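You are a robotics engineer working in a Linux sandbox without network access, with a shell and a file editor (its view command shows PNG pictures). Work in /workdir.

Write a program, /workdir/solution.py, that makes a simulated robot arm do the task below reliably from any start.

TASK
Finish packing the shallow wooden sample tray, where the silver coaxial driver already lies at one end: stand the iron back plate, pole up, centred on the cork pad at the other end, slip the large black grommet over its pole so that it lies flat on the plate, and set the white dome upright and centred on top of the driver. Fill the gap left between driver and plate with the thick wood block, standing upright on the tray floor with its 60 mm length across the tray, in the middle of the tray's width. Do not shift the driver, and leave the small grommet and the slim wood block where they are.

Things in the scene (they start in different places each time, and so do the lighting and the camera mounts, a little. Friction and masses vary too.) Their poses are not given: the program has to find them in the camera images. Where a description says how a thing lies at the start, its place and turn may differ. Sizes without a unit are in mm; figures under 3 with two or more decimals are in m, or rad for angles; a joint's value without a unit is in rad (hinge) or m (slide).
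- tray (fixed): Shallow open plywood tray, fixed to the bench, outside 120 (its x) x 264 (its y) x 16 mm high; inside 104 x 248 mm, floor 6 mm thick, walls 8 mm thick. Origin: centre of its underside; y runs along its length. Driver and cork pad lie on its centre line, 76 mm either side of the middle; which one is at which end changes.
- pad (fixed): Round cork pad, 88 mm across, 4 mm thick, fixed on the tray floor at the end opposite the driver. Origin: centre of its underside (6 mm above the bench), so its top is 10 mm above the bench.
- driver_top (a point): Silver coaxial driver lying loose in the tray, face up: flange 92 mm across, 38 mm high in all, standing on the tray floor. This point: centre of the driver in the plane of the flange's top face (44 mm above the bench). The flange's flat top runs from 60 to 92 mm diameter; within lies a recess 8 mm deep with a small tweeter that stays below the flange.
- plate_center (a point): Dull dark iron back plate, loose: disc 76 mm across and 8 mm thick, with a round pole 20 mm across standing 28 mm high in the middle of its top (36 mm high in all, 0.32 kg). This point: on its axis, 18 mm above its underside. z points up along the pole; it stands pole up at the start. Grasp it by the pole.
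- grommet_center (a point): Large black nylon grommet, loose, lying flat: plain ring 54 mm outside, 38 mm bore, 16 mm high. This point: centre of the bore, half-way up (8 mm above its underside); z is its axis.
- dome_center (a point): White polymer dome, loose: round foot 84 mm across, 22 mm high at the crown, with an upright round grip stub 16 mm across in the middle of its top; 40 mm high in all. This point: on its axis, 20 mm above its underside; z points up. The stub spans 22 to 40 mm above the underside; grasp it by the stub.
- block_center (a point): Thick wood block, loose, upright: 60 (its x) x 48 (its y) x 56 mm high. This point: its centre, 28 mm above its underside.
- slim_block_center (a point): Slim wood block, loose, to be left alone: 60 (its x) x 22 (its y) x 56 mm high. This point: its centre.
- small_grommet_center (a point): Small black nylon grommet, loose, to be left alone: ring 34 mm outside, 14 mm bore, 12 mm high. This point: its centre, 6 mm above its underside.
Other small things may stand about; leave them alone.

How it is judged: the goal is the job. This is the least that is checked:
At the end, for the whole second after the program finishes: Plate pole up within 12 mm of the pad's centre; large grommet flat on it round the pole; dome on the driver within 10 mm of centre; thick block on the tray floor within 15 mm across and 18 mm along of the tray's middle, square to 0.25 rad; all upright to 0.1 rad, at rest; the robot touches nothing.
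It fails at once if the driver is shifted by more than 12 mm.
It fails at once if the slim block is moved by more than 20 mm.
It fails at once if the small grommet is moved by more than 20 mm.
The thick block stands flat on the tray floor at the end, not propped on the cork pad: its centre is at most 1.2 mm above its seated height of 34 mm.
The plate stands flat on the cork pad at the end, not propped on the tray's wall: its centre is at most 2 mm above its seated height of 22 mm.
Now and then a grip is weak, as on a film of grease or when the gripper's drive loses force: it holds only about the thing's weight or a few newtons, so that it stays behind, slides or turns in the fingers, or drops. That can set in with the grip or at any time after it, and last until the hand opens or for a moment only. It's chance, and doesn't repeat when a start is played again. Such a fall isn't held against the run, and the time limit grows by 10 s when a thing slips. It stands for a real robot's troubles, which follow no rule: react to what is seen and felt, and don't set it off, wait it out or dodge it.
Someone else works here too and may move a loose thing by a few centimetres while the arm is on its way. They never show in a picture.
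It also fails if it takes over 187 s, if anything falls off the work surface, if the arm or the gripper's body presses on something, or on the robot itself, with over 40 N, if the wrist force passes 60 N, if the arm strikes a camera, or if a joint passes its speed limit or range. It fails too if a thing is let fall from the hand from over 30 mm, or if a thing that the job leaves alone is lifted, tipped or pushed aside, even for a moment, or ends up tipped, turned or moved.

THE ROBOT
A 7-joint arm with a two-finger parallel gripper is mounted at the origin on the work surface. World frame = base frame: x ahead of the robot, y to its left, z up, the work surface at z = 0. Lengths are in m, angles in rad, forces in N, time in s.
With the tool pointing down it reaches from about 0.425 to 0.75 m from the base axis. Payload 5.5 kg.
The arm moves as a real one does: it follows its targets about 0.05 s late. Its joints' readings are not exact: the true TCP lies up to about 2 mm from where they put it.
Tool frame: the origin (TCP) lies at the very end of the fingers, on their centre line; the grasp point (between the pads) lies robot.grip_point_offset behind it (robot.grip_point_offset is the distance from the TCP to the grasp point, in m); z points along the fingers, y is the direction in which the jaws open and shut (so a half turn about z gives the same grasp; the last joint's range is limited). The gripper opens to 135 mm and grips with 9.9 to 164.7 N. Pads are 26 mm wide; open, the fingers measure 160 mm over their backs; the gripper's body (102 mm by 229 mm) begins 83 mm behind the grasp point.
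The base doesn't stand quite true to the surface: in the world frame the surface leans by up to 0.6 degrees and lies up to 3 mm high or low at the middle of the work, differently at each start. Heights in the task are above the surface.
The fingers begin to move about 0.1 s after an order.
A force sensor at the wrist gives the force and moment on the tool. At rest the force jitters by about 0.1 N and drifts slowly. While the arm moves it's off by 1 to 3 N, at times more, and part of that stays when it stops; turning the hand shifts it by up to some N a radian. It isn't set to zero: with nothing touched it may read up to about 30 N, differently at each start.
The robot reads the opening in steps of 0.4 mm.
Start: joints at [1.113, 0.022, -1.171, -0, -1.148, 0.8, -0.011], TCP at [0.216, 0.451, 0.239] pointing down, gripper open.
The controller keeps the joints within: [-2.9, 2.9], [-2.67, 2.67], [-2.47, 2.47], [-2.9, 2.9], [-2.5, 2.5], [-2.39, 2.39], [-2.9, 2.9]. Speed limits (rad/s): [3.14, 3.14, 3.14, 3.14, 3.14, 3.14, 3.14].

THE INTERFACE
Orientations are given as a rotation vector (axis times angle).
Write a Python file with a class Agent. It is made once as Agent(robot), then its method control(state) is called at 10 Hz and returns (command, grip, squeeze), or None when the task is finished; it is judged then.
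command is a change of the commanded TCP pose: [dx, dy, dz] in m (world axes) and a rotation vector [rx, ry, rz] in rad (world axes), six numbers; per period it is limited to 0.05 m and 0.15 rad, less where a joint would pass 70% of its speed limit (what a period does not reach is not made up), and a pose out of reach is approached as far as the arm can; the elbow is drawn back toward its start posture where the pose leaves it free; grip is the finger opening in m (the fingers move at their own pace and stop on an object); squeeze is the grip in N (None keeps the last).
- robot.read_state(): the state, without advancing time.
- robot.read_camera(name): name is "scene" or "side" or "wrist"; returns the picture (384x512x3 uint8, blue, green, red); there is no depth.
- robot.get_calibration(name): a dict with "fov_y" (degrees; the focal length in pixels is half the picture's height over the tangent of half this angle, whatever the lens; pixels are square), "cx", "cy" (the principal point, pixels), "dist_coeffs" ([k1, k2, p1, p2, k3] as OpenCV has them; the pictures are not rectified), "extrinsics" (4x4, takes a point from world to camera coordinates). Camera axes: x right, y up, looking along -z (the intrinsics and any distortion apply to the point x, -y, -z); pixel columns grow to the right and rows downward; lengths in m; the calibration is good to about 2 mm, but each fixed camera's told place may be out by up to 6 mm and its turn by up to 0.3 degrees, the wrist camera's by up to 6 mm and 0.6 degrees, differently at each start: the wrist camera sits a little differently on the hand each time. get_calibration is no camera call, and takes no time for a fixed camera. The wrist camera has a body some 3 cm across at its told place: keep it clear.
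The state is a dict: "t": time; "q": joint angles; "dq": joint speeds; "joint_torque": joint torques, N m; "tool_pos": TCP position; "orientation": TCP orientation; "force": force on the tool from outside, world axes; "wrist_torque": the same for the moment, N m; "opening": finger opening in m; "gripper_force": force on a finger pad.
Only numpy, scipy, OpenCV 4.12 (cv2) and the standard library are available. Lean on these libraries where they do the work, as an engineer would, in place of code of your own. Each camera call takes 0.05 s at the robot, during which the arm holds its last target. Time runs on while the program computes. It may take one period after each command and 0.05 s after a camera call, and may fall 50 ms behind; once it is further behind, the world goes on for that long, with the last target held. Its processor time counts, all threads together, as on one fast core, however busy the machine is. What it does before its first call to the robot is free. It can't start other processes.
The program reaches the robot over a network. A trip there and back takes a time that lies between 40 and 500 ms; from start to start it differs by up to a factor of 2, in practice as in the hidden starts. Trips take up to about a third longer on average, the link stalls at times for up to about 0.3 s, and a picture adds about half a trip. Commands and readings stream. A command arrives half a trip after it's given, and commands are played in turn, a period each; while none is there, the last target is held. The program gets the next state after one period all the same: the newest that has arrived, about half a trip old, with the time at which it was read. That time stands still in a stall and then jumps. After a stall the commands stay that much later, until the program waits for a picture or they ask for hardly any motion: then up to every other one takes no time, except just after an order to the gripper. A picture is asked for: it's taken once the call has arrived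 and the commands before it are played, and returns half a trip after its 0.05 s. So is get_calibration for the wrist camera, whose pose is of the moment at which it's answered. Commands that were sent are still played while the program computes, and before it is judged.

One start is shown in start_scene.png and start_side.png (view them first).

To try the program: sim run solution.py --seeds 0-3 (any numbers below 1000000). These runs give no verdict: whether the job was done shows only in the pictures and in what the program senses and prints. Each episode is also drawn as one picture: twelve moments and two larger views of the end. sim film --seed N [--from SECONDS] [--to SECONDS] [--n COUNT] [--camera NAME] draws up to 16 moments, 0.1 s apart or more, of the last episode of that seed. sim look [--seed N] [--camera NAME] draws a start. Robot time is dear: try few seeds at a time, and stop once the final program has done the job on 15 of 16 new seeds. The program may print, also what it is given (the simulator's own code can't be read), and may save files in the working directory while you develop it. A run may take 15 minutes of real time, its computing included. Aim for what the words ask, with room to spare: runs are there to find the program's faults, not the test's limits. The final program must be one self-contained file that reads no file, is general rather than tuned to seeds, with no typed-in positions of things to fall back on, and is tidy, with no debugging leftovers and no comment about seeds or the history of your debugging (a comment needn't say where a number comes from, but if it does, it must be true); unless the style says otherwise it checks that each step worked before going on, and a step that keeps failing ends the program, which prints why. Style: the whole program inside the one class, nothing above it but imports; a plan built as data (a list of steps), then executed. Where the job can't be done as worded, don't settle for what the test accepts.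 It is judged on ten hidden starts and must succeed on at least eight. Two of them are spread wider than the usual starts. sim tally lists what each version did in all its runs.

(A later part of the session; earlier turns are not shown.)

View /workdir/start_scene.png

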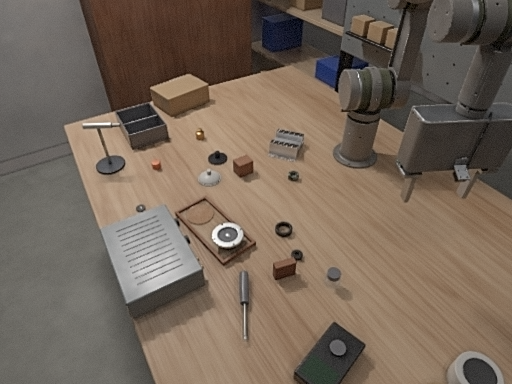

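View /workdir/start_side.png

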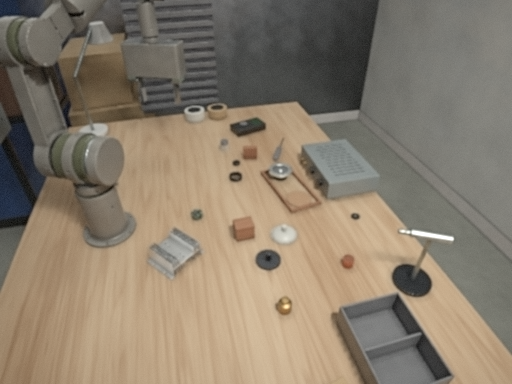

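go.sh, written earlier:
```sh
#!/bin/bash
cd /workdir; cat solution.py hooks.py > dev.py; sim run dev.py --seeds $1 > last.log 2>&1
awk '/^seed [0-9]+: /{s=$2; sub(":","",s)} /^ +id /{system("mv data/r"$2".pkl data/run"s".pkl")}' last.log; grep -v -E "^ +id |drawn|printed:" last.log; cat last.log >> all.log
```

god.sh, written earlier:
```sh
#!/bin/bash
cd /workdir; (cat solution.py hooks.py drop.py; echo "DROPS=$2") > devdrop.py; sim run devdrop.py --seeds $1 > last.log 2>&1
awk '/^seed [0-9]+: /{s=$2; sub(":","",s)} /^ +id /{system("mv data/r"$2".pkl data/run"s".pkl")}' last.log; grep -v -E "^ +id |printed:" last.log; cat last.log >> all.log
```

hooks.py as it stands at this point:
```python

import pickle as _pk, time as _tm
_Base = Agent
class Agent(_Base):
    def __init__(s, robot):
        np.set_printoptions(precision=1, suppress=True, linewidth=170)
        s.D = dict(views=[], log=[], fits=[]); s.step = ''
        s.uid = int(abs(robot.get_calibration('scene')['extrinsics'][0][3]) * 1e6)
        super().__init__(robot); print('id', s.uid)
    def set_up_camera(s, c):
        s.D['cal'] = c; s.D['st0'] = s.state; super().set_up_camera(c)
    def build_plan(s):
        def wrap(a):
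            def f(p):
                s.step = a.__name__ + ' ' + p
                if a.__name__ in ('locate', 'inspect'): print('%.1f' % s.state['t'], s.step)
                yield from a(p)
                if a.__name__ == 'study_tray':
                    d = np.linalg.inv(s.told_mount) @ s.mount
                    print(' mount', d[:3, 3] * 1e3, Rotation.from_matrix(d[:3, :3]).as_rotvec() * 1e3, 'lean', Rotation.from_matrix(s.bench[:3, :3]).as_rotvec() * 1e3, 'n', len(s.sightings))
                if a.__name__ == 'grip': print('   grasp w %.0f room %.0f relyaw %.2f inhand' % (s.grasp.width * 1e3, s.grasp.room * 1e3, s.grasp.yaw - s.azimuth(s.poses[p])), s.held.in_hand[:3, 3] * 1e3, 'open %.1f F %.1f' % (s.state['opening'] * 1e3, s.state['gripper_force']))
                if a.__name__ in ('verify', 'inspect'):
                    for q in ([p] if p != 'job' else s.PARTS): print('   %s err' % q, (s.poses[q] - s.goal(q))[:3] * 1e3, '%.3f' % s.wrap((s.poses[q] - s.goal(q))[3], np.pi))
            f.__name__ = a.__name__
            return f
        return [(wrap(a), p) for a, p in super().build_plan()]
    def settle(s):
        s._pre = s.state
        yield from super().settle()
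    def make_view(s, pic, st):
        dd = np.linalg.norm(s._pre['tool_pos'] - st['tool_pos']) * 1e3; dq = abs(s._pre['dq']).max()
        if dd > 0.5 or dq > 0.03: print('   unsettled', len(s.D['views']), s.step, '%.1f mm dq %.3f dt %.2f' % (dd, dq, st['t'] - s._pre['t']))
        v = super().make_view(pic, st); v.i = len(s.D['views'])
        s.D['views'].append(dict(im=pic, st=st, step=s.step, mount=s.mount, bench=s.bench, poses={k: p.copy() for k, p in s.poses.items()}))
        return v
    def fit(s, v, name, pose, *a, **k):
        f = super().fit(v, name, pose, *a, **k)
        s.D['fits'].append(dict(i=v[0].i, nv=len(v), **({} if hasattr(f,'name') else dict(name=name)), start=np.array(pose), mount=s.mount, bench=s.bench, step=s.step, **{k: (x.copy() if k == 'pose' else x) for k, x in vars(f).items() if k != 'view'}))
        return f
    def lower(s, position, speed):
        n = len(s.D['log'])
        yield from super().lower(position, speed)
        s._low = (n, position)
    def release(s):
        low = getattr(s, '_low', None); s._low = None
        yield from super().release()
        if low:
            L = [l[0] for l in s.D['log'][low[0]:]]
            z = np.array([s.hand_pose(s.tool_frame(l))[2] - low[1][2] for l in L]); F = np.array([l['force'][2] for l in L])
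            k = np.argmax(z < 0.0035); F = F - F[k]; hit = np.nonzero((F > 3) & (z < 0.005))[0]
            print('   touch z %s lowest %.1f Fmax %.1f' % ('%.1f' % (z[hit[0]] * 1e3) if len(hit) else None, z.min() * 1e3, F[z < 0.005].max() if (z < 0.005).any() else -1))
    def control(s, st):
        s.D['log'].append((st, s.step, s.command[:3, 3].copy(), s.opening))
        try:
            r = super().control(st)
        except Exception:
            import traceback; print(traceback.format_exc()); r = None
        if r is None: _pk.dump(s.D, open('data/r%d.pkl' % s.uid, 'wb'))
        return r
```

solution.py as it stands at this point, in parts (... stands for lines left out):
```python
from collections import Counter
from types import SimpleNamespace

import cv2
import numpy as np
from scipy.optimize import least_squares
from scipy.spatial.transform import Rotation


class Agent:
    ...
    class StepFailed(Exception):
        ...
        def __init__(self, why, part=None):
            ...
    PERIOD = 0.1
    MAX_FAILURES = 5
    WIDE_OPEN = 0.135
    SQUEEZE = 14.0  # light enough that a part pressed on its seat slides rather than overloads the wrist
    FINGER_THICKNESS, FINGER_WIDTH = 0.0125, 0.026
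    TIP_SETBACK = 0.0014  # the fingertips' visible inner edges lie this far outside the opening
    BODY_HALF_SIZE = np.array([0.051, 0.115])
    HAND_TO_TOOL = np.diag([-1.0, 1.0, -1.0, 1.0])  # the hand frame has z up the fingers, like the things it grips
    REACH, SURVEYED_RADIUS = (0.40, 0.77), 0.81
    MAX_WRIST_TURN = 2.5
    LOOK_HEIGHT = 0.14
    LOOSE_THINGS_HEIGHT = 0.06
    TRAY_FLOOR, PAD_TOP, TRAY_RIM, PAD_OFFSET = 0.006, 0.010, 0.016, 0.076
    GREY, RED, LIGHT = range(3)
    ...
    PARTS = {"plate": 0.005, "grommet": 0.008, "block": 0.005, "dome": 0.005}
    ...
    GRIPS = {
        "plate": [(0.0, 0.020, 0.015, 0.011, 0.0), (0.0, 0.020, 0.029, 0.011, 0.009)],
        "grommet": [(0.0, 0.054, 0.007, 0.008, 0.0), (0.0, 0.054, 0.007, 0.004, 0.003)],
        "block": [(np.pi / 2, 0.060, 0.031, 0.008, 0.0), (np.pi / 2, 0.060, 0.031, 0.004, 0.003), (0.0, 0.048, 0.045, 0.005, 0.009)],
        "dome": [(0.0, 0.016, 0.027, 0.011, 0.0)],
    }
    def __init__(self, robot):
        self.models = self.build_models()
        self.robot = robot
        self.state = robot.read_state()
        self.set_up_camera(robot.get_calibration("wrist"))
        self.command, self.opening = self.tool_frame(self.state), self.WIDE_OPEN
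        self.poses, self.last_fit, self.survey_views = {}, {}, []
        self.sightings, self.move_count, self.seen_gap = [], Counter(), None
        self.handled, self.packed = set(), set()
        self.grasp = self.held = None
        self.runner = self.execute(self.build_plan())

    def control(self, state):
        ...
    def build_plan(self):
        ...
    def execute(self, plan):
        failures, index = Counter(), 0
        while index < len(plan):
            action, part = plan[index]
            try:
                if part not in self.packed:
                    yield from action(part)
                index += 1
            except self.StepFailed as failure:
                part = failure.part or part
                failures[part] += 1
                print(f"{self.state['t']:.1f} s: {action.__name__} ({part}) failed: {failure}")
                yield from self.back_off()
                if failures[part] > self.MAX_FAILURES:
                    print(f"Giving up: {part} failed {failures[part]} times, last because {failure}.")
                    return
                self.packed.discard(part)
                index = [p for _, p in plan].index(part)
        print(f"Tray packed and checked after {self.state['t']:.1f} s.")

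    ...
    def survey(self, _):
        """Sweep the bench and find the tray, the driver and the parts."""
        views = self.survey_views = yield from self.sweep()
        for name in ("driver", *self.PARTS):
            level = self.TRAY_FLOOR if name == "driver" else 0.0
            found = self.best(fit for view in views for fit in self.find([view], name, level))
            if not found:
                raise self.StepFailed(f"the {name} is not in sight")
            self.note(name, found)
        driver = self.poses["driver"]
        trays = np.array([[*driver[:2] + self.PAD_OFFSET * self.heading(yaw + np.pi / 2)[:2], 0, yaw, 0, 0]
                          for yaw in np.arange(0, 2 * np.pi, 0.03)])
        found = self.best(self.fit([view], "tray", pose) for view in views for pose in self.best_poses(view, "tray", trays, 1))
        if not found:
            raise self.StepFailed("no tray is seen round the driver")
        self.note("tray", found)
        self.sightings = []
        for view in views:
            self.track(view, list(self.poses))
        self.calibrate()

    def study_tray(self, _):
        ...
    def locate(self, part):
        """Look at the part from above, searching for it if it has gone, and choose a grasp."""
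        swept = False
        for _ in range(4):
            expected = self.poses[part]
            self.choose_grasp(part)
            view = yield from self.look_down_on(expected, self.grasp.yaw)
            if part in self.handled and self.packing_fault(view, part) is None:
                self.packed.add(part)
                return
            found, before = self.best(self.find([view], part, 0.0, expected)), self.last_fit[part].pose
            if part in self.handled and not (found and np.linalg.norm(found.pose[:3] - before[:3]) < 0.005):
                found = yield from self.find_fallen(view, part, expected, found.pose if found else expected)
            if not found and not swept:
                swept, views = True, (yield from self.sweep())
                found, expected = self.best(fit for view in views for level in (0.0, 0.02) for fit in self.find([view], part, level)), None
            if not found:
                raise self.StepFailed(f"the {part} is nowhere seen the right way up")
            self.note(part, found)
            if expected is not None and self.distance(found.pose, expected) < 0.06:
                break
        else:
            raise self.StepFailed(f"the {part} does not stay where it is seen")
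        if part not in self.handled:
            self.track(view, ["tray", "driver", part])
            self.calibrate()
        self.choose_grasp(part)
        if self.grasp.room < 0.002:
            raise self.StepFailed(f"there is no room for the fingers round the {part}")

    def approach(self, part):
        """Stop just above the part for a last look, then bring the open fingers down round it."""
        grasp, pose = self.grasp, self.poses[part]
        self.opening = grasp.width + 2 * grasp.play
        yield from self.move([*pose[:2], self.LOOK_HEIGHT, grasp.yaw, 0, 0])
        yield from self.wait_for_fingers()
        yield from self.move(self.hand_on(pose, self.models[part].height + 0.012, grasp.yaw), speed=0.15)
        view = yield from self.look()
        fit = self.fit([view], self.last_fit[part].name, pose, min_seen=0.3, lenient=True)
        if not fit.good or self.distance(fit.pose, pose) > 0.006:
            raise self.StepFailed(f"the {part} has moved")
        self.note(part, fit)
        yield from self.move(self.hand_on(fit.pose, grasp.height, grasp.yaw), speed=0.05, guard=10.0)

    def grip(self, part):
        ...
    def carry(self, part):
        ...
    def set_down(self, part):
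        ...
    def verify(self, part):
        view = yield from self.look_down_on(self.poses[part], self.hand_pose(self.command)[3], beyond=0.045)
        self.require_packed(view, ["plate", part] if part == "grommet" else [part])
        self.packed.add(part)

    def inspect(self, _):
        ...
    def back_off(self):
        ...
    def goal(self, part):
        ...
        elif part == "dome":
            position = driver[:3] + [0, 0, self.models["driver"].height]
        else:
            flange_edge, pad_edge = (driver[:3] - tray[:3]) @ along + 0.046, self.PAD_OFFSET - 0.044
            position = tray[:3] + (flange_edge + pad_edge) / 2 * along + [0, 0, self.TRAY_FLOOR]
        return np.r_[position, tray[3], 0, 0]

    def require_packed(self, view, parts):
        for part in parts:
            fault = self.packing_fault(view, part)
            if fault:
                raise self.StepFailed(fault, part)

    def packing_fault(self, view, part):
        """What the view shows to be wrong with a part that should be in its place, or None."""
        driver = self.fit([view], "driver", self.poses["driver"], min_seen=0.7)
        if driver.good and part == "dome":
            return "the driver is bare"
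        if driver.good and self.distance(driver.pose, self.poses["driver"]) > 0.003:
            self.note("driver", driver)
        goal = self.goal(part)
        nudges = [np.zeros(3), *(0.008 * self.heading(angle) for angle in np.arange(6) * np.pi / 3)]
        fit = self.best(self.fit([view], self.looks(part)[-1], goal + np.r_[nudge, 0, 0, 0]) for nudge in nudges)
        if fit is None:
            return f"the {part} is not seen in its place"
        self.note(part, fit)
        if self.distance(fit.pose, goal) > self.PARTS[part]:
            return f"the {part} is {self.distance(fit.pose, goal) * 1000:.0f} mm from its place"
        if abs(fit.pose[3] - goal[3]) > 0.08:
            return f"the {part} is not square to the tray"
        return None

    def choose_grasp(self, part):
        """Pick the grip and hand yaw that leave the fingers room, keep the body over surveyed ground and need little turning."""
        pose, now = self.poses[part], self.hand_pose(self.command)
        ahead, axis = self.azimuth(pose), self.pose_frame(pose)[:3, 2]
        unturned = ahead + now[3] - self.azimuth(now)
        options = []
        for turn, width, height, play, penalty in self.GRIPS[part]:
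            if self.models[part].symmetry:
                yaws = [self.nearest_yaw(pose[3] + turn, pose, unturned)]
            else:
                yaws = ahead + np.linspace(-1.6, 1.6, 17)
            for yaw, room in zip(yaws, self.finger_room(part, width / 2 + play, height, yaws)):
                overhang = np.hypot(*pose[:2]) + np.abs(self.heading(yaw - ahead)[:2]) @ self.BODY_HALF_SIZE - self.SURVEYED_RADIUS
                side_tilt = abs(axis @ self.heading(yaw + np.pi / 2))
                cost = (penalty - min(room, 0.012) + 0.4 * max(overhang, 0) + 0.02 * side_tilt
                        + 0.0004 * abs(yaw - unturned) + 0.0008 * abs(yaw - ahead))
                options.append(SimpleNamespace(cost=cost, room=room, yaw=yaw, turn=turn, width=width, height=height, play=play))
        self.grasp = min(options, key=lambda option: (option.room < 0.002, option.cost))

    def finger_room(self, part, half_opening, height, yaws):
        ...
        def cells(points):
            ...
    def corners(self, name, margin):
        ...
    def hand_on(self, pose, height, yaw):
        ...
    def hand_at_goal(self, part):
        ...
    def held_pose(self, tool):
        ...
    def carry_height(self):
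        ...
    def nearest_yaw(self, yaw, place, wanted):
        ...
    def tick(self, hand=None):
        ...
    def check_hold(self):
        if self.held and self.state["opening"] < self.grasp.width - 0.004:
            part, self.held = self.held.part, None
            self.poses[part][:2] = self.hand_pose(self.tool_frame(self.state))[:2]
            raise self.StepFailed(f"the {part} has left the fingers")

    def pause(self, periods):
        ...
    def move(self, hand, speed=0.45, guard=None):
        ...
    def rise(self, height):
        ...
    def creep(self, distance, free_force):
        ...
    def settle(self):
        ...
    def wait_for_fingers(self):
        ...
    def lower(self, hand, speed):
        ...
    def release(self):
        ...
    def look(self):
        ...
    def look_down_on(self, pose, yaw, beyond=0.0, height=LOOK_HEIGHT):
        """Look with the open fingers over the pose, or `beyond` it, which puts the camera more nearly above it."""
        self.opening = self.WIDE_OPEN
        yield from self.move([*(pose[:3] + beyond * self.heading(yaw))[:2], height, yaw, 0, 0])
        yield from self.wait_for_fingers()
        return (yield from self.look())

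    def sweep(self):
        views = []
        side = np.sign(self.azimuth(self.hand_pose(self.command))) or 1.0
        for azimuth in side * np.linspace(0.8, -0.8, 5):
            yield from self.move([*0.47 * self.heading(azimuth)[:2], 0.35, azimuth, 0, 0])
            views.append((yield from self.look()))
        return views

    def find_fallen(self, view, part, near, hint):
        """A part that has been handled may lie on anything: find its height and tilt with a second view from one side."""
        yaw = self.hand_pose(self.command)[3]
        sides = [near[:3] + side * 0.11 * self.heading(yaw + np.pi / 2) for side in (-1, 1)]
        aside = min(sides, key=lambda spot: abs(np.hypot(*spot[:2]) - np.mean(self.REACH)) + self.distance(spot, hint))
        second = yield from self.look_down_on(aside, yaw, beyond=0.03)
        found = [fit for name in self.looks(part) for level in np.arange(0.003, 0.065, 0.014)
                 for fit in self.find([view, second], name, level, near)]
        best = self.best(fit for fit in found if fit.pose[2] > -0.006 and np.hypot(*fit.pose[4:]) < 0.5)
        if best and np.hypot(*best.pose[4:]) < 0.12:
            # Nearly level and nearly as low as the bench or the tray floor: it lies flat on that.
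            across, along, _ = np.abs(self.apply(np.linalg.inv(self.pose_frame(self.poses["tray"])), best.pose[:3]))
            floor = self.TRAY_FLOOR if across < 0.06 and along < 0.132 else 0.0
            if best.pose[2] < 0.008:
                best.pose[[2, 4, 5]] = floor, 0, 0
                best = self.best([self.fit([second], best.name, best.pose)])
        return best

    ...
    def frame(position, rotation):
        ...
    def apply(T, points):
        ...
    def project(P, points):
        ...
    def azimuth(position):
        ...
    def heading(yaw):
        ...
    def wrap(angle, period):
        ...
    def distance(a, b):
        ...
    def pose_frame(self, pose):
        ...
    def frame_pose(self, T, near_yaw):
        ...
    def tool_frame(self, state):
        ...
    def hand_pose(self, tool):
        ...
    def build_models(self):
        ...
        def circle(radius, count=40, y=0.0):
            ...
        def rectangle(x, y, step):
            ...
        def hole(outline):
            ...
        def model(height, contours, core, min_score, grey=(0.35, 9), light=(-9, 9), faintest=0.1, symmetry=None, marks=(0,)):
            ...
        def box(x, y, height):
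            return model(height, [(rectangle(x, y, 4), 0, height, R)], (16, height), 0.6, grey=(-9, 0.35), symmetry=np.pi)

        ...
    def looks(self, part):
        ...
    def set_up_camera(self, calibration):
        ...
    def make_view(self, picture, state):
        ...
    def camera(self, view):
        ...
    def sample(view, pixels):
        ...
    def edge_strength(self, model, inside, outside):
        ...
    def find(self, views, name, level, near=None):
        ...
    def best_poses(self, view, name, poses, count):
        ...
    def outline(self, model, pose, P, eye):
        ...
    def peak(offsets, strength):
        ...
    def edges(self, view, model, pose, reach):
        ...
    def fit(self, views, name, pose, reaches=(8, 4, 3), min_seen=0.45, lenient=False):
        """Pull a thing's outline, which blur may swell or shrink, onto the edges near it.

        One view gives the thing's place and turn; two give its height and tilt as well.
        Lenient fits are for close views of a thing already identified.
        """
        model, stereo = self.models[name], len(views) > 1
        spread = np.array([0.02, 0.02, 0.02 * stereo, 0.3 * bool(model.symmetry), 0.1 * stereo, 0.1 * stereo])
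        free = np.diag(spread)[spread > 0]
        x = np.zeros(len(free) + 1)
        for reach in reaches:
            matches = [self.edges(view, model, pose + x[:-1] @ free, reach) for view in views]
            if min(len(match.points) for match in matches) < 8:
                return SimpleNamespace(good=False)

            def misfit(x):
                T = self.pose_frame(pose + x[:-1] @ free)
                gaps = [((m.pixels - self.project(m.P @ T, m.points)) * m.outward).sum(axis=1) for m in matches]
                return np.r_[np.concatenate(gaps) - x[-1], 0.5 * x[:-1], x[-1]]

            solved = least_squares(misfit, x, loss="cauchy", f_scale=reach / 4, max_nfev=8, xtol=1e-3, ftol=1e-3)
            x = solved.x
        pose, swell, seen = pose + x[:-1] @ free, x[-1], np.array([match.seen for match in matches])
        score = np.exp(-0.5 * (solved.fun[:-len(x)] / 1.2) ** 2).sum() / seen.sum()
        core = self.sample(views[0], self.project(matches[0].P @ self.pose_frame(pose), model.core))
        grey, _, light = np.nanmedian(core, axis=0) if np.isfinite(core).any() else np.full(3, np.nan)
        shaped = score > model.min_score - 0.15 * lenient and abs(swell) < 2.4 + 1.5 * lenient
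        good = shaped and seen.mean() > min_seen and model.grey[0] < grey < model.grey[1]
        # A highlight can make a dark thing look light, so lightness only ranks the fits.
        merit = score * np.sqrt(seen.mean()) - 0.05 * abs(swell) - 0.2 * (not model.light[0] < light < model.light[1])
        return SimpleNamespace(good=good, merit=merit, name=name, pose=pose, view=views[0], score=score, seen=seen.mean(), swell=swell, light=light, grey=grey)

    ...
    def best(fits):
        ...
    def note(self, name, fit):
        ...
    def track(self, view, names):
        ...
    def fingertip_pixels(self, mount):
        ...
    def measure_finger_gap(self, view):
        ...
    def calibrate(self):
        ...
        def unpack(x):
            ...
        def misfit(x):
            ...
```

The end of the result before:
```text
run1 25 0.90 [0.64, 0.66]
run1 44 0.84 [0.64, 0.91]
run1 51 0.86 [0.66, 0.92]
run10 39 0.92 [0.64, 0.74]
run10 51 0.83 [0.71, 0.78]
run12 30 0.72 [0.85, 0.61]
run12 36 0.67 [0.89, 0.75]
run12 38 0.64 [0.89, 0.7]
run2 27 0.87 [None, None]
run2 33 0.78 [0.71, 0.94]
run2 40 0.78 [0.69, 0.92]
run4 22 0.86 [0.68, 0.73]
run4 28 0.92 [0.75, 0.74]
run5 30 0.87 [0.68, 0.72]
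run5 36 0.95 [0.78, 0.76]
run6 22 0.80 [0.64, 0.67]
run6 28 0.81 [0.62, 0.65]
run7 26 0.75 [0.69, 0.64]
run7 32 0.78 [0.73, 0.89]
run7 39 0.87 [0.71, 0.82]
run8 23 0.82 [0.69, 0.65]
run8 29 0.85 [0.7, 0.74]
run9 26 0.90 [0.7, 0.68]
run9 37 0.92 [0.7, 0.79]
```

```bash
cd /workdir; python3 - <<'E'
s=open('solution.py').read()
def rep(a,b):
    global s
    assert s.count(a)==1,(s.count(a),a)
    s=s.replace(a,b)
def between(a,b,new):
    global s
    i=s.index(a); j=s.index(b,i); s=s[:i]+new+s[j:]
rep('(16, height), 0.6,','(16, height), 0.65,')
rep('self.handled, self.packed = set(), set()','self.handled, self.dropped, self.packed = set(), set(), set()')
rep('''            part, self.held = self.held.part, None
''','''            part, self.held = self.held.part, None
            self.dropped.add(part)
''')
rep('''[part])
        self.packed.add(part)
''','''[part])
        self.mark_packed(part)
''')
rep('''                self.packed.add(part)
                return''','''                self.mark_packed(part)
                return''')
rep('''    def require_packed(''','''    def mark_packed(self, part):
        self.packed.add(part)
        self.dropped.discard(part)

    def require_packed(''')
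rep('''        self.note(part, fit)
        if self.distance(fit.pose, goal) >''','''        if self.toppled([view], part, fit):
            return f"the {part} lies on its side"
        self.note(part, fit)
        if self.distance(fit.pose, goal) >''')
rep('''    def choose_grasp(''','''    def toppled(self, views, part, fit):
        """Whether a dropped block, which is nearly a cube, looks more like one lying on a side or an end."""
        if part != "block" or part not in self.dropped:
            return False
        rival = self.best(self.fit(views, name, fit.pose + [0, 0, 0, turn, 0, 0])
                          for name in ("block on its side", "block on its end") for turn in (0, np.pi / 2))
        return rival is not None and rival.merit > fit.merit + 0.04

    def choose_grasp(''')
rep('''        if best and np.hypot''','''        if best and self.toppled([view, second], part, best):
            raise self.StepFailed(f"the {part} has toppled, and this program cannot stand it up again")
        if best and np.hypot''')
between('    def sweep(','    def find_fallen','''    def sweep(self):
        """Views over the whole work area; every other sweep goes further out and wider."""
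        radius, half_angle, count = next(self.sweeps)
        views, side = [], np.copysign(1, self.azimuth(self.hand_pose(self.command)))
        for azimuth in side * np.linspace(half_angle, -half_angle, count):
            yield from self.move([*radius * self.heading(azimuth)[:2], 0.35, azimuth, 0, 0])
            views.append((yield from self.look()))
        return views

''')
rep('from collections import Counter\n','from collections import Counter\nfrom itertools import cycle\n')
rep('''        self.grasp = self.held = None
''','''        self.grasp = self.held = None
        self.sweeps = cycle([(0.49, 0.8, 5), (0.57, 1.0, 6)])
''')
rep('''        views = self.survey_views = yield from self.sweep()
''','''        self.survey_views += yield from self.sweep()
        views = self.survey_views
''')
rep(', score=score, seen=seen.mean(), swell=swell, light=light, grey=grey)',')')
rep('''        print(f"Tray packed and checked after {self.state['t']:.1f} s.")''','''        offsets = ", ".join(f"{part} {self.distance(self.poses[part], self.goal(part)) * 1000:.1f}" for part in self.PARTS)
        print(f"Tray packed after {self.state['t']:.1f} s. Seen offsets from their places, mm: {offsets}.")''')
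open('solution.py','w').write(s)
s=open('hooks.py').read()
rep("        f = super().fit(v, name, pose, *a, **k)\n","""        import sys; loc = {}
        def prof(fr, ev, arg):
            if ev == 'return' and fr.f_code.co_name == 'fit': loc.update(fr.f_locals)
        f = _fit2(s, v, name, pose, *a, **k)
""")
s=s.replace("""        import sys; loc = {}
        def prof(fr, ev, arg):
            if ev == 'return' and fr.f_code.co_name == 'fit': loc.update(fr.f_locals)
        f = _fit2(s, v, name, pose, *a, **k)
""","        f = super().fit(v, name, pose, *a, **k)\n")
open('hooks.py','w').write(s)
E
sed -i "s#cat solution.py hooks.py > dev.py#sed 's/pose=pose, view=views\\\\[0\\\\])/pose=pose, view=views[0], score=score, seen=seen.mean(), swell=swell, light=light, grey=grey)/' solution.py | cat - hooks.py > dev.py#" go.sh
sed -i "s#(cat solution.py hooks.py drop.py;#(sed 's/pose=pose, view=views\\\\[0\\\\])/pose=pose, view=views[0], score=score, seen=seen.mean(), swell=swell, light=light, grey=grey)/' solution.py; cat hooks.py drop.py;#" god.sh; cat go.sh; cat solution.py
```

```text
#!/bin/bash
cd /workdir; sed 's/pose=pose, view=views\[0\])/pose=pose, view=views[0], score=score, seen=seen.mean(), swell=swell, light=light, grey=grey)/' solution.py | cat - hooks.py > dev.py; sim run dev.py --seeds $1 > last.log 2>&1
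awk '/^seed [0-9]+: /{s=$2; sub(":","",s)} /^ +id /{system("mv data/r"$2".pkl data/run"s".pkl")}' last.log; grep -v -E "^ +id |drawn|printed:" last.log; cat last.log >> all.log
from collections import Counter
from itertools import cycle
from types import SimpleNamespace

import cv2
import numpy as np
from scipy.optimize import least_squares
from scipy.spatial.transform import Rotation


class Agent:
    """Packs the sample tray: back plate, large grommet, thick block and dome.

    Things are found by fitting their outlines to wrist camera pictures. The same
    sightings calibrate the camera mount and the lean of the bench. A pose is
    (x, y, z, yaw, pitch, roll) of a thing's underside in the bench frame. Steps are
    generators that yield one command per control period.
    """

    class StepFailed(Exception):
        """A step did not work; `part` is the part to start again with, if not the step's own."""

        def __init__(self, why, part=None):
            super().__init__(why)
            self.part = part

    PERIOD = 0.1
    MAX_FAILURES = 5
    WIDE_OPEN = 0.135
    SQUEEZE = 14.0  # light enough that a part pressed on its seat slides rather than overloads the wrist
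    FINGER_THICKNESS, FINGER_WIDTH = 0.0125, 0.026
    TIP_SETBACK = 0.0014  # the fingertips' visible inner edges lie this far outside the opening
    BODY_HALF_SIZE = np.array([0.051, 0.115])
    HAND_TO_TOOL = np.diag([-1.0, 1.0, -1.0, 1.0])  # the hand frame has z up the fingers, like the things it grips
    REACH, SURVEYED_RADIUS = (0.40, 0.77), 0.81
    MAX_WRIST_TURN = 2.5
    LOOK_HEIGHT = 0.14
    LOOSE_THINGS_HEIGHT = 0.06
    TRAY_FLOOR, PAD_TOP, TRAY_RIM, PAD_OFFSET = 0.006, 0.010, 0.016, 0.076
    GREY, RED, LIGHT = range(3)

    # The parts in packing order, each with the distance from its place that is accepted.
    PARTS = {"plate": 0.005, "grommet": 0.008, "block": 0.005, "dome": 0.005}

    # Jaw turn from the part's y axis, width held, fingertip height above the part's underside,
    # play on each side of the open fingers, and a penalty (in metres of room) on the second choices.
    GRIPS = {
        "plate": [(0.0, 0.020, 0.015, 0.011, 0.0), (0.0, 0.020, 0.029, 0.011, 0.009)],
        "grommet": [(0.0, 0.054, 0.007, 0.008, 0.0), (0.0, 0.054, 0.007, 0.004, 0.003)],
        "block": [(np.pi / 2, 0.060, 0.031, 0.008, 0.0), (np.pi / 2, 0.060, 0.031, 0.004, 0.003), (0.0, 0.048, 0.045, 0.005, 0.009)],
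        "dome": [(0.0, 0.016, 0.027, 0.011, 0.0)],
    }

    def __init__(self, robot):
        self.models = self.build_models()
        self.robot = robot
        self.state = robot.read_state()
        self.set_up_camera(robot.get_calibration("wrist"))
        self.command, self.opening = self.tool_frame(self.state), self.WIDE_OPEN
        self.poses, self.last_fit, self.survey_views = {}, {}, []
        self.sightings, self.move_count, self.seen_gap = [], Counter(), None
        self.handled, self.dropped, self.packed = set(), set(), set()
        self.grasp = self.held = None
        self.sweeps = cycle([(0.49, 0.8, 5), (0.57, 1.0, 6)])
        self.runner = self.execute(self.build_plan())

    def control(self, state):
        self.state = state
        return next(self.runner, None)

    # ------------------------------------------------------------------ plan

    def build_plan(self):
        plan = [(self.survey, "tray"), (self.study_tray, "tray")]
        for part in self.PARTS:
            plan += [(action, part) for action in (self.locate, self.approach, self.grip, self.carry, self.set_down, self.verify)]
        return plan + [(self.inspect, "job")]

    def execute(self, plan):
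        failures, index = Counter(), 0
        while index < len(plan):
            action, part = plan[index]
            try:
                if part not in self.packed:
                    yield from action(part)
                index += 1
            except self.StepFailed as failure:
                part = failure.part or part
                failures[part] += 1
                print(f"{self.state['t']:.1f} s: {action.__name__} ({part}) failed: {failure}")
                yield from self.back_off()
                if failures[part] > self.MAX_FAILURES:
                    print(f"Giving up: {part} failed {failures[part]} times, last because {failure}.")
                    return
                self.packed.discard(part)
                index = [p for _, p in plan].index(part)
        offsets = ", ".join(f"{part} {self.distance(self.poses[part], self.goal(part)) * 1000:.1f}" for part in self.PARTS)
        print(f"Tray packed after {self.state['t']:.1f} s. Seen offsets from their places, mm: {offsets}.")

    # ------------------------------------------------------------------ steps

    def survey(self, _):
        """Sweep the bench and find the tray, the driver and the parts."""
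        self.survey_views += yield from self.sweep()
        views = self.survey_views
        for name in ("driver", *self.PARTS):
            level = self.TRAY_FLOOR if name == "driver" else 0.0
            found = self.best(fit for view in views for fit in self.find([view], name, level))
            if not found:
                raise self.StepFailed(f"the {name} is not in sight")
            self.note(name, found)
        driver = self.poses["driver"]
        trays = np.array([[*driver[:2] + self.PAD_OFFSET * self.heading(yaw + np.pi / 2)[:2], 0, yaw, 0, 0]
                          for yaw in np.arange(0, 2 * np.pi, 0.03)])
        found = self.best(self.fit([view], "tray", pose) for view in views for pose in self.best_poses(view, "tray", trays, 1))
        if not found:
            raise self.StepFailed("no tray is seen round the driver")
        self.note("tray", found)
        self.sightings = []
        for view in views:
            self.track(view, list(self.poses))
        self.calibrate()

    def study_tray(self, _):
        """See the tray from both ends, which reveals how the camera is mounted."""
        tray = self.poses["tray"]
        for turn in (-1.4, 1.4):
            yield from self.move([*tray[:2], 0.2, self.azimuth(tray) + turn, 0, 0])
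            view = yield from self.look()
            if not {"tray", "driver"} & self.track(view, list(self.poses)):
                raise self.StepFailed("the tray is not where the survey put it")
            self.survey_views.append(view)
            self.calibrate()
        self.seen_gap = np.median([self.measure_finger_gap(view) for view in self.survey_views])
        self.calibrate()

    def locate(self, part):
        """Look at the part from above, searching for it if it has gone, and choose a grasp."""
        swept = False
        for _ in range(4):
            expected = self.poses[part]
            self.choose_grasp(part)
            view = yield from self.look_down_on(expected, self.grasp.yaw)
            if part in self.handled and self.packing_fault(view, part) is None:
                self.mark_packed(part)
                return
            found, before = self.best(self.find([view], part, 0.0, expected)), self.last_fit[part].pose
            if part in self.handled and not (found and np.linalg.norm(found.pose[:3] - before[:3]) < 0.005):
                found = yield from self.find_fallen(view, part, expected, found.pose if found else expected)
            if not found and not swept:
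                swept, views = True, (yield from self.sweep())
                found, expected = self.best(fit for view in views for level in (0.0, 0.02) for fit in self.find([view], part, level)), None
            if not found:
                raise self.StepFailed(f"the {part} is nowhere seen the right way up")
            self.note(part, found)
            if expected is not None and self.distance(found.pose, expected) < 0.06:
                break
        else:
            raise self.StepFailed(f"the {part} does not stay where it is seen")
        if part not in self.handled:
            self.track(view, ["tray", "driver", part])
            self.calibrate()
        self.choose_grasp(part)
        if self.grasp.room < 0.002:
            raise self.StepFailed(f"there is no room for the fingers round the {part}")

    def approach(self, part):
        """Stop just above the part for a last look, then bring the open fingers down round it."""
        grasp, pose = self.grasp, self.poses[part]
        self.opening = grasp.width + 2 * grasp.play
        yield from self.move([*pose[:2], self.LOOK_HEIGHT, grasp.yaw, 0, 0])
        yield from self.wait_for_fingers()
        yield from self.move(self.hand_on(pose, self.models[part].height + 0.012, grasp.yaw), speed=0.15)
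        view = yield from self.look()
        fit = self.fit([view], self.last_fit[part].name, pose, min_seen=0.3, lenient=True)
        if not fit.good or self.distance(fit.pose, pose) > 0.006:
            raise self.StepFailed(f"the {part} has moved")
        self.note(part, fit)
        yield from self.move(self.hand_on(fit.pose, grasp.height, grasp.yaw), speed=0.05, guard=10.0)

    def grip(self, part):
        """Close the fingers, note how the part sits between them, and lift it."""
        grasp = self.grasp
        self.handled.add(part)
        for _ in range(3):
            self.opening = max(grasp.width - 0.015, 0.0)
            yield from self.wait_for_fingers()
            view = yield from self.look()
            if abs(self.state["opening"] - grasp.width) > 0.004:
                raise self.StepFailed(f"the fingers closed to {self.state['opening'] * 1000:.0f} mm")
            if self.state["gripper_force"] > 0.7 * self.SQUEEZE:
                break
            print(f"{self.state['t']:.1f} s: weak grip on the {part} ({self.state['gripper_force']:.1f} N), gripping again")
            self.opening = grasp.width + 2 * grasp.play
            yield from self.wait_for_fingers()
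        else:
            raise self.StepFailed("the grip stays weak")
        fit = self.fit([view], self.last_fit[part].name, self.poses[part], min_seen=0.15, lenient=True)
        hand = self.hand_pose(view.tool)
        if not fit.good or self.distance(fit.pose, self.poses[part]) > 0.006:
            raise self.StepFailed(f"the {part} sits off centre between the fingers")
        self.held = SimpleNamespace(part=part, source=hand, in_hand=np.linalg.inv(self.pose_frame(hand)) @ self.pose_frame(fit.pose))
        yield from self.rise(self.carry_height())

    def carry(self, part):
        """Bring the part over its place and see that it still sits in the hand as it was gripped."""
        hand = self.hand_at_goal(part)
        yield from self.move([*hand[:2], self.carry_height(), *hand[3:]], speed=0.25)
        view = yield from self.look()
        expected = self.held_pose(view.tool)
        fits = [self.fit([view], name, expected, min_seen=0.15, lenient=True) for name in self.looks(part)]
        if not any(fit.good and self.distance(fit.pose, expected) < 0.0025 for fit in fits):
            raise self.StepFailed(f"the {part} has slipped in the fingers")

    def set_down(self, part):
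        yield from self.lower(self.hand_at_goal(part), speed=0.04)
        yield from self.release()

    def verify(self, part):
        view = yield from self.look_down_on(self.poses[part], self.hand_pose(self.command)[3], beyond=0.045)
        self.require_packed(view, ["plate", part] if part == "grommet" else [part])
        self.mark_packed(part)

    def inspect(self, _):
        """Last look at the whole tray."""
        tray = self.poses["tray"]
        yaw = self.nearest_yaw(tray[3], tray, self.hand_pose(self.command)[3])
        view = yield from self.look_down_on(tray, yaw, beyond=0.06, height=0.17)
        self.require_packed(view, self.PARTS)

    def back_off(self):
        """After a failure: put back what is still held, free the fingers and rise."""
        try:
            if self.held:
                source = self.held.source
                yield from self.rise(self.carry_height())
                yield from self.move([*source[:2], self.carry_height(), *source[3:]], speed=0.25)
                yield from self.lower(source, speed=0.01)
        except self.StepFailed as failure:
            print(f"{self.state['t']:.1f} s: while putting it back: {failure}")
        yield from self.release()

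    # ------------------------------------------------------------------ goals and grasps

    def goal(self, part):
        tray, driver = self.poses["tray"], self.poses["driver"]
        along = self.heading(tray[3] + np.pi / 2)
        if part == "plate":
            position = tray[:3] + self.PAD_OFFSET * along + [0, 0, self.PAD_TOP]
        elif part == "grommet":
            position = self.poses["plate"][:3] + [0, 0, 0.008]
        elif part == "dome":
            position = driver[:3] + [0, 0, self.models["driver"].height]
        else:
            flange_edge, pad_edge = (driver[:3] - tray[:3]) @ along + 0.046, self.PAD_OFFSET - 0.044
            position = tray[:3] + (flange_edge + pad_edge) / 2 * along + [0, 0, self.TRAY_FLOOR]
        return np.r_[position, tray[3], 0, 0]

    def mark_packed(self, part):
        self.packed.add(part)
        self.dropped.discard(part)

    def require_packed(self, view, parts):
        for part in parts:
            fault = self.packing_fault(view, part)
            if fault:
                raise self.StepFailed(fault, part)

    def packing_fault(self, view, part):
        """What the view shows to be wrong with a part that should be in its place, or None."""
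        driver = self.fit([view], "driver", self.poses["driver"], min_seen=0.7)
        if driver.good and part == "dome":
            return "the driver is bare"
        if driver.good and self.distance(driver.pose, self.poses["driver"]) > 0.003:
            self.note("driver", driver)
        goal = self.goal(part)
        nudges = [np.zeros(3), *(0.008 * self.heading(angle) for angle in np.arange(6) * np.pi / 3)]
        fit = self.best(self.fit([view], self.looks(part)[-1], goal + np.r_[nudge, 0, 0, 0]) for nudge in nudges)
        if fit is None:
            return f"the {part} is not seen in its place"
        if self.toppled([view], part, fit):
            return f"the {part} lies on its side"
        self.note(part, fit)
        if self.distance(fit.pose, goal) > self.PARTS[part]:
            return f"the {part} is {self.distance(fit.pose, goal) * 1000:.0f} mm from its place"
        if abs(fit.pose[3] - goal[3]) > 0.08:
            return f"the {part} is not square to the tray"
        return None

    def toppled(self, views, part, fit):
        """Whether a dropped block, which is nearly a cube, looks more like one lying on a side or an end."""
        if part != "block" or part not in self.dropped:
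            return False
< truncated lines 297-614 >
...           height=height / 1000, xy=rows[:, :2] / 1000, normal=np.c_[rows[:, 2:4], np.zeros(len(rows))],
                foot=rows[:, 4] / 1000, top=rows[:, 5] / 1000, channel=rows[:, 6].astype(int),
                core=np.c_[circle(core[0], 8)[0], np.full(8, core[1])] / 1000, min_score=min_score, grey=grey, light=light,
                faintest=faintest, symmetry=symmetry, marks=np.array([[0, y, rows[0, 5]] for y in marks]) / 1000)

        def box(x, y, height):
            return model(height, [(rectangle(x, y, 4), 0, height, R)], (16, height), 0.65, grey=(-9, 0.35), symmetry=np.pi)

        G, R, L = self.GREY, self.RED, self.LIGHT
        return {
            "plate": model(36, [(circle(38), 8, 8, G)], (31, 8), 0.6, light=(-9, 0)),
            "grommet": model(16, [(circle(27), 16, 16, G), (hole(circle(19, 32)), 16, 16, G)], (23, 16), 0.6, light=(-9, 0)),
            "packed grommet": model(16, [(hole(circle(19)), 16, 16, L)], (23, 16), 0.55, light=(-9, 1), faintest=0.3),
            "dome": model(40, [(circle(42), 0, 3, G)], (28, 12), 0.6, light=(-0.6, 9)),
            "packed dome": model(40, [(hole(circle(39.5)), 3, 3, L), (circle(8, 24), 40, 40, L)], (28, 12), 0.45,
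                                 light=(-0.4, 9), faintest=0.04),
            "driver": model(38, [(circle(46), 38, 38, G), (hole(circle(30, 32)), 38, 38, L)], (38, 38), 0.7),
            "block": box(60, 48, 56),
            "block on its side": box(60, 56, 48),
            "block on its end": box(48, 56, 60),
            "tray": model(16, [(rectangle(120, 264, 12), 16, 16, R), (hole(rectangle(104, 248, 12)), 16, 16, R),
                               (circle(44, 24, 76), 10, 10, R)], (0, 0), 0.45, grey=(-9, 9), symmetry=2 * np.pi, marks=(-80, 80)),
        }

    def looks(self, part):
        """Models of a part: on the bench and, if that differs, against a support of its own colour."""
        return [name for name in (part, f"packed {part}") if name in self.models]

    def set_up_camera(self, calibration):
        focal = 192 / np.tan(np.radians(calibration["fov_y"]) / 2)
        self.K = np.array([[focal, 0, calibration["cx"]], [0, focal, calibration["cy"]], [0, 0, 1]])
        self.rectify = cv2.initUndistortRectifyMap(self.K, np.asarray(calibration["dist_coeffs"], float), None, self.K,
                                                   (512, 384), cv2.CV_32FC1)
        camera = np.linalg.inv(calibration["extrinsics"]) @ np.diag([1, -1, -1, 1])
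        self.mount = self.told_mount = np.linalg.inv(self.tool_frame(self.state)) @ camera
        self.bench = np.eye(4)

    def make_view(self, picture, state):
        """Three channels that read 0 on the bench: greyness, redness (both blind to shadows) and lightness."""
        picture = cv2.remap(picture, *self.rectify, cv2.INTER_LINEAR, borderMode=cv2.BORDER_REPLICATE)
        blue, green, red = cv2.split(cv2.GaussianBlur(picture.astype(np.float32), (0, 0), 0.8) + 4)
        warm, yellow, colour = np.log(red / green), np.log(green / blue), (red - blue) / np.sqrt(green)
        warm0, yellow0, colour0, green0 = (np.median(c[:230:3, ::3]) for c in (warm, yellow, colour, green))
        channels = np.dstack([1 - colour / colour0, (warm - yellow * warm0 / yellow0) / 0.1, np.log(green / green0) / 0.4])
        hidden = np.zeros(green.shape, np.uint8)
        hidden[320:] = 1  # the gripper's body
        P = self.K @ np.linalg.inv(self.mount)[:3]
        for side in (-1, 1):
            across = side * (state["opening"] / 2 + np.array([-0.002, self.FINGER_THICKNESS + 0.003]))
            finger = np.array(np.meshgrid([-0.015, 0.015], across, [0.002, -0.095])).reshape(3, -1).T
            cv2.fillConvexPoly(hidden, cv2.convexHull(self.project(P, finger).astype(np.int32)), 1)
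        channels[hidden > 0] = np.nan
        return SimpleNamespace(channels=channels.astype(np.float32), red=red, tool=self.tool_frame(state))

    def camera(self, view):
        """Projection matrix and position of the camera in the bench frame."""
        T = np.linalg.inv(self.bench) @ view.tool @ self.mount
        return self.K @ np.linalg.inv(T)[:3], T[:3, 3]

    @staticmethod
    def sample(view, pixels):
        """Channels at any array of pixel positions; NaN where the bench is not in view."""
        flat = pixels.reshape(-1, 2).astype(np.float32)
        grid = np.resize(flat, (len(flat) // 1024 + 1, 1024, 2))
        values = cv2.remap(view.channels, grid, None, cv2.INTER_LINEAR, borderValue=(np.nan,) * 3)
        return values.reshape(-1, 3)[:len(flat)].reshape(*pixels.shape[:-1], 3)

    def edge_strength(self, model, inside, outside):
        """Fall of each contour point's own channel, helped by any change of lightness."""
        fall = inside - outside
        gain = np.choose(model.channel, [0.2, 0.35, 0.0])
        return fall[..., np.arange(len(model.xy)), model.channel] + gain * np.abs(fall[..., self.LIGHT])

    def find(self, views, name, level, near=None):
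        """Good fits of a thing standing at about that level, anywhere in the first view or near a pose."""
        model = self.models[name]
        P, eye = self.camera(views[0])
        centre, radius = (eye, 0.45) if near is None else (near, 0.12)
        axis = np.arange(-radius, radius, 0.004)
        spots = np.array(np.meshgrid(centre[0] + axis, centre[1] + axis, [level])).reshape(3, -1).T
        for point in model.core[::2]:
            grey, red, light = self.sample(views[0], self.project(P, spots + point)).T
            spots = spots[((red if model.symmetry else grey) + 0.2 * np.abs(light) > 0.3) & (grey < model.grey[1] + 0.2)]
        yaws = np.arange(0, model.symmetry, np.pi / 12) if model.symmetry else [0.0]
        poses = np.array([[*spot, yaw, 0, 0] for yaw in yaws for spot in spots])
        reaches = (8, 4, 3) if len(views) == 1 else (12, 8, 5, 3)
        fits = [self.fit(views, name, pose, reaches) for pose in self.best_poses(views[0], name, poses, 4 // len(views))]
        return [fit for fit in fits if fit.good]

    def best_poses(self, view, name, poses, count):
        """The few distinct poses whose outline has the most contrast."""
        if not len(poses):
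            return []
        model = self.models[name]
        P, eye = self.camera(view)
        turn = Rotation.from_euler("z", poses[:, 3]).as_matrix().transpose(0, 2, 1)
        normals = model.normal @ turn
        points = np.c_[model.xy, model.top] @ turn + poses[:, None, :3]
        points[..., 2] -= (((eye - points) * normals).sum(-1) > 0) * (model.top - model.foot)
        inside, outside = (self.sample(view, self.project(P, points + step * normals)) for step in (-0.004, 0.004))
        contrast = np.nan_to_num(np.clip(self.edge_strength(model, inside, outside), -0.2, 0.6), nan=0.1).mean(axis=1)
        best = []
        while len(best) < count and contrast.max() > 0.15:
            best.append(poses[contrast.argmax()])
            contrast[np.linalg.norm(poses[:, :2] - best[-1][:2], axis=1) < 0.025] = 0
        return best

    def outline(self, model, pose, P, eye):
        """The outline seen from `eye`: its points on the thing, their pixels and outward directions."""
        T = self.pose_frame(pose)
        facing = ((self.apply(np.linalg.inv(T), eye)[:2] - model.xy) * model.normal[:, :2]).sum(axis=1) > 0
        points = np.c_[model.xy, np.where(facing, model.foot, model.top)]
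        pixels = self.project(P, self.apply(T, points))
        along = self.project(P, self.apply(T, points + 0.001 * np.cross([0, 0, 1], model.normal))) - pixels
        return points, pixels, np.c_[-along[:, 1], along[:, 0]] / np.linalg.norm(along, axis=1)[:, None]

    @staticmethod
    def peak(offsets, strength):
        """Centre of the highest peak in each column of strengths."""
        near = np.abs(offsets[:, None] - offsets[strength.argmax(axis=0)]) < 2
        weights = np.maximum(strength - 0.75 * strength.max(axis=0), 0) * near
        return offsets @ weights / (weights.sum(axis=0) + 1e-9)

    def edges(self, view, model, pose, reach):
        """Search across each outline point, `reach` pixels either way, for the strongest edge."""
        P, eye = self.camera(view)
        points, pixels, outward = self.outline(model, pose, P, eye)
        offsets = np.arange(-reach - 1.5, reach + 1.6, 0.5)
        profile = self.sample(view, pixels + offsets[:, None, None] * outward)
        strength = self.edge_strength(model, profile[:-6], profile[6:])
        seen = np.isfinite(strength).all(axis=0)
        strength = np.nan_to_num(strength)
        found = pixels + self.peak(offsets[3:-3], strength)[:, None] * outward
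        used = seen & (strength.max(axis=0) > model.faintest)
        return SimpleNamespace(P=P, points=points[used], pixels=found[used], outward=outward[used], seen=seen)

    def fit(self, views, name, pose, reaches=(8, 4, 3), min_seen=0.45, lenient=False):
        """Pull a thing's outline, which blur may swell or shrink, onto the edges near it.

        One view gives the thing's place and turn; two give its height and tilt as well.
        Lenient fits are for close views of a thing already identified.
        """
        model, stereo = self.models[name], len(views) > 1
        spread = np.array([0.02, 0.02, 0.02 * stereo, 0.3 * bool(model.symmetry), 0.1 * stereo, 0.1 * stereo])
        free = np.diag(spread)[spread > 0]
        x = np.zeros(len(free) + 1)
        for reach in reaches:
            matches = [self.edges(view, model, pose + x[:-1] @ free, reach) for view in views]
            if min(len(match.points) for match in matches) < 8:
                return SimpleNamespace(good=False)

            def misfit(x):
                T = self.pose_frame(pose + x[:-1] @ free)
                gaps = [((m.pixels - self.project(m.P @ T, m.points)) * m.outward).sum(axis=1) for m in matches]
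                return np.r_[np.concatenate(gaps) - x[-1], 0.5 * x[:-1], x[-1]]

            solved = least_squares(misfit, x, loss="cauchy", f_scale=reach / 4, max_nfev=8, xtol=1e-3, ftol=1e-3)
            x = solved.x
        pose, swell, seen = pose + x[:-1] @ free, x[-1], np.array([match.seen for match in matches])
        score = np.exp(-0.5 * (solved.fun[:-len(x)] / 1.2) ** 2).sum() / seen.sum()
        core = self.sample(views[0], self.project(matches[0].P @ self.pose_frame(pose), model.core))
        grey, _, light = np.nanmedian(core, axis=0) if np.isfinite(core).any() else np.full(3, np.nan)
        shaped = score > model.min_score - 0.15 * lenient and abs(swell) < 2.4 + 1.5 * lenient
        good = shaped and seen.mean() > min_seen and model.grey[0] < grey < model.grey[1]
        # A highlight can make a dark thing look light, so lightness only ranks the fits.
        merit = score * np.sqrt(seen.mean()) - 0.05 * abs(swell) - 0.2 * (not model.light[0] < light < model.light[1])
        return SimpleNamespace(good=good, merit=merit, name=name, pose=pose, view=views[0])

    @staticmethod
    def best(fits):
        """The best of the good fits, or None."""
        return max((fit for fit in fits if fit.good), key=lambda fit: fit.merit, default=None)

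    def note(self, name, fit):
        """Take a fit as the thing's pose; a thing that has moved becomes a new landmark."""
        if name in self.poses and self.distance(fit.pose, self.poses[name]) > 0.004:
            self.move_count[name] += 1
        self.poses[name], self.last_fit[name] = fit.pose.copy(), fit

    def track(self, view, names):
        """Record, for the calibration, where the view shows these things; returns those it shows well."""
        shown = set()
        for name in names:
            fit = self.fit([view], name, self.poses[name], reaches=(12, 6, 4, 3), min_seen=0.7)
            if fit.good:
                marks = self.apply(self.pose_frame(fit.pose), self.models[name].marks)
                for index, (mark, pixel) in enumerate(zip(marks, self.project(self.camera(view)[0], marks))):
                    self.sightings.append(((name, self.move_count[name], index), mark, view.tool, pixel))
                shown.add(name)
        return shown

    def fingertip_pixels(self, mount):
        """Where the inner edges of the wide-open fingertips should appear, left and right in the picture."""
        half_gap = self.WIDE_OPEN / 2 + self.TIP_SETBACK
        tips = np.array([[[x, side * half_gap, 0] for x in np.linspace(-0.008, 0.006, 8)] for side in (-1, 1)])
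        return self.project(self.K @ np.linalg.inv(mount)[:3], tips)

    def measure_finger_gap(self, view):
        """Pixels between the wide-open fingertips, which tells how far they are from the camera."""
        offsets, columns = np.arange(-12, 12, 0.25), []
        for side, pixels in zip((-1, 1), self.fingertip_pixels(self.mount)):
            across = (pixels + offsets[:, None, None] * [side, 0]).astype(np.float32)
            profile = cv2.remap(view.red, across, None, cv2.INTER_LINEAR).mean(axis=1)
            columns.append(pixels[:, 0].mean() + side * self.peak(offsets[4:-4], profile[:-8, None] - profile[8:, None])[0])
        return columns[1] - columns[0]

    def calibrate(self):
        """Bundle adjustment of the camera mount, the bench plane and the landmarks over all sightings."""
        keys, marks, tools, pixels = zip(*self.sightings)
        landmarks = dict(zip(keys, marks))
        which = [list(landmarks).index(key) for key in keys]
        start, from_world = np.array(list(landmarks.values())), np.linalg.inv(tools)
        doubt = np.array([0.0035] * 3 + [0.006] * 3 + [0.003, 0.006, 0.008])
        middle = self.poses["tray"][:3]

        def unpack(x):
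            c = x[:9] * doubt
            lean = Rotation.from_rotvec([c[7], c[8], 0])
            mount = self.told_mount @ self.frame(c[:3], Rotation.from_rotvec(c[3:6]))
            bench = self.frame(middle - lean.apply(middle) + [0, 0, c[6]], lean)
            return mount, bench, start + 0.01 * np.pad(x[9:].reshape(-1, 2), ((0, 0), (0, 1)))

        def misfit(x):
            mount, bench, points = unpack(x)
            h = np.einsum("nij,nj->ni", self.K @ np.linalg.inv(mount)[:3] @ from_world @ bench, np.c_[points[which], np.ones(len(which))])
            left, right = self.fingertip_pixels(mount)[..., 0].mean(axis=1)
            gap_error = right - left - self.seen_gap if self.seen_gap else 0.0
            return np.r_[(h[:, :2] / h[:, 2:] - pixels).ravel() / 0.7, gap_error / 0.2, x[:9]]

        solved = least_squares(misfit, np.zeros(9 + 2 * len(start)), loss="soft_l1", f_scale=1.5, ftol=1e-4, max_nfev=30)
        self.mount, self.bench, points = unpack(solved.x)
        for name in self.poses.keys() - self.handled:
            pose = self.poses[name]
            own = [point for key, point in zip(landmarks, points) if key[:2] == (name, self.move_count[name])]
            if own:
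                pose[:2] = np.mean(own, axis=0)[:2]
            if len(own) == 2:
                pose[3] = self.azimuth(own[1] - own[0]) - np.pi / 2
```

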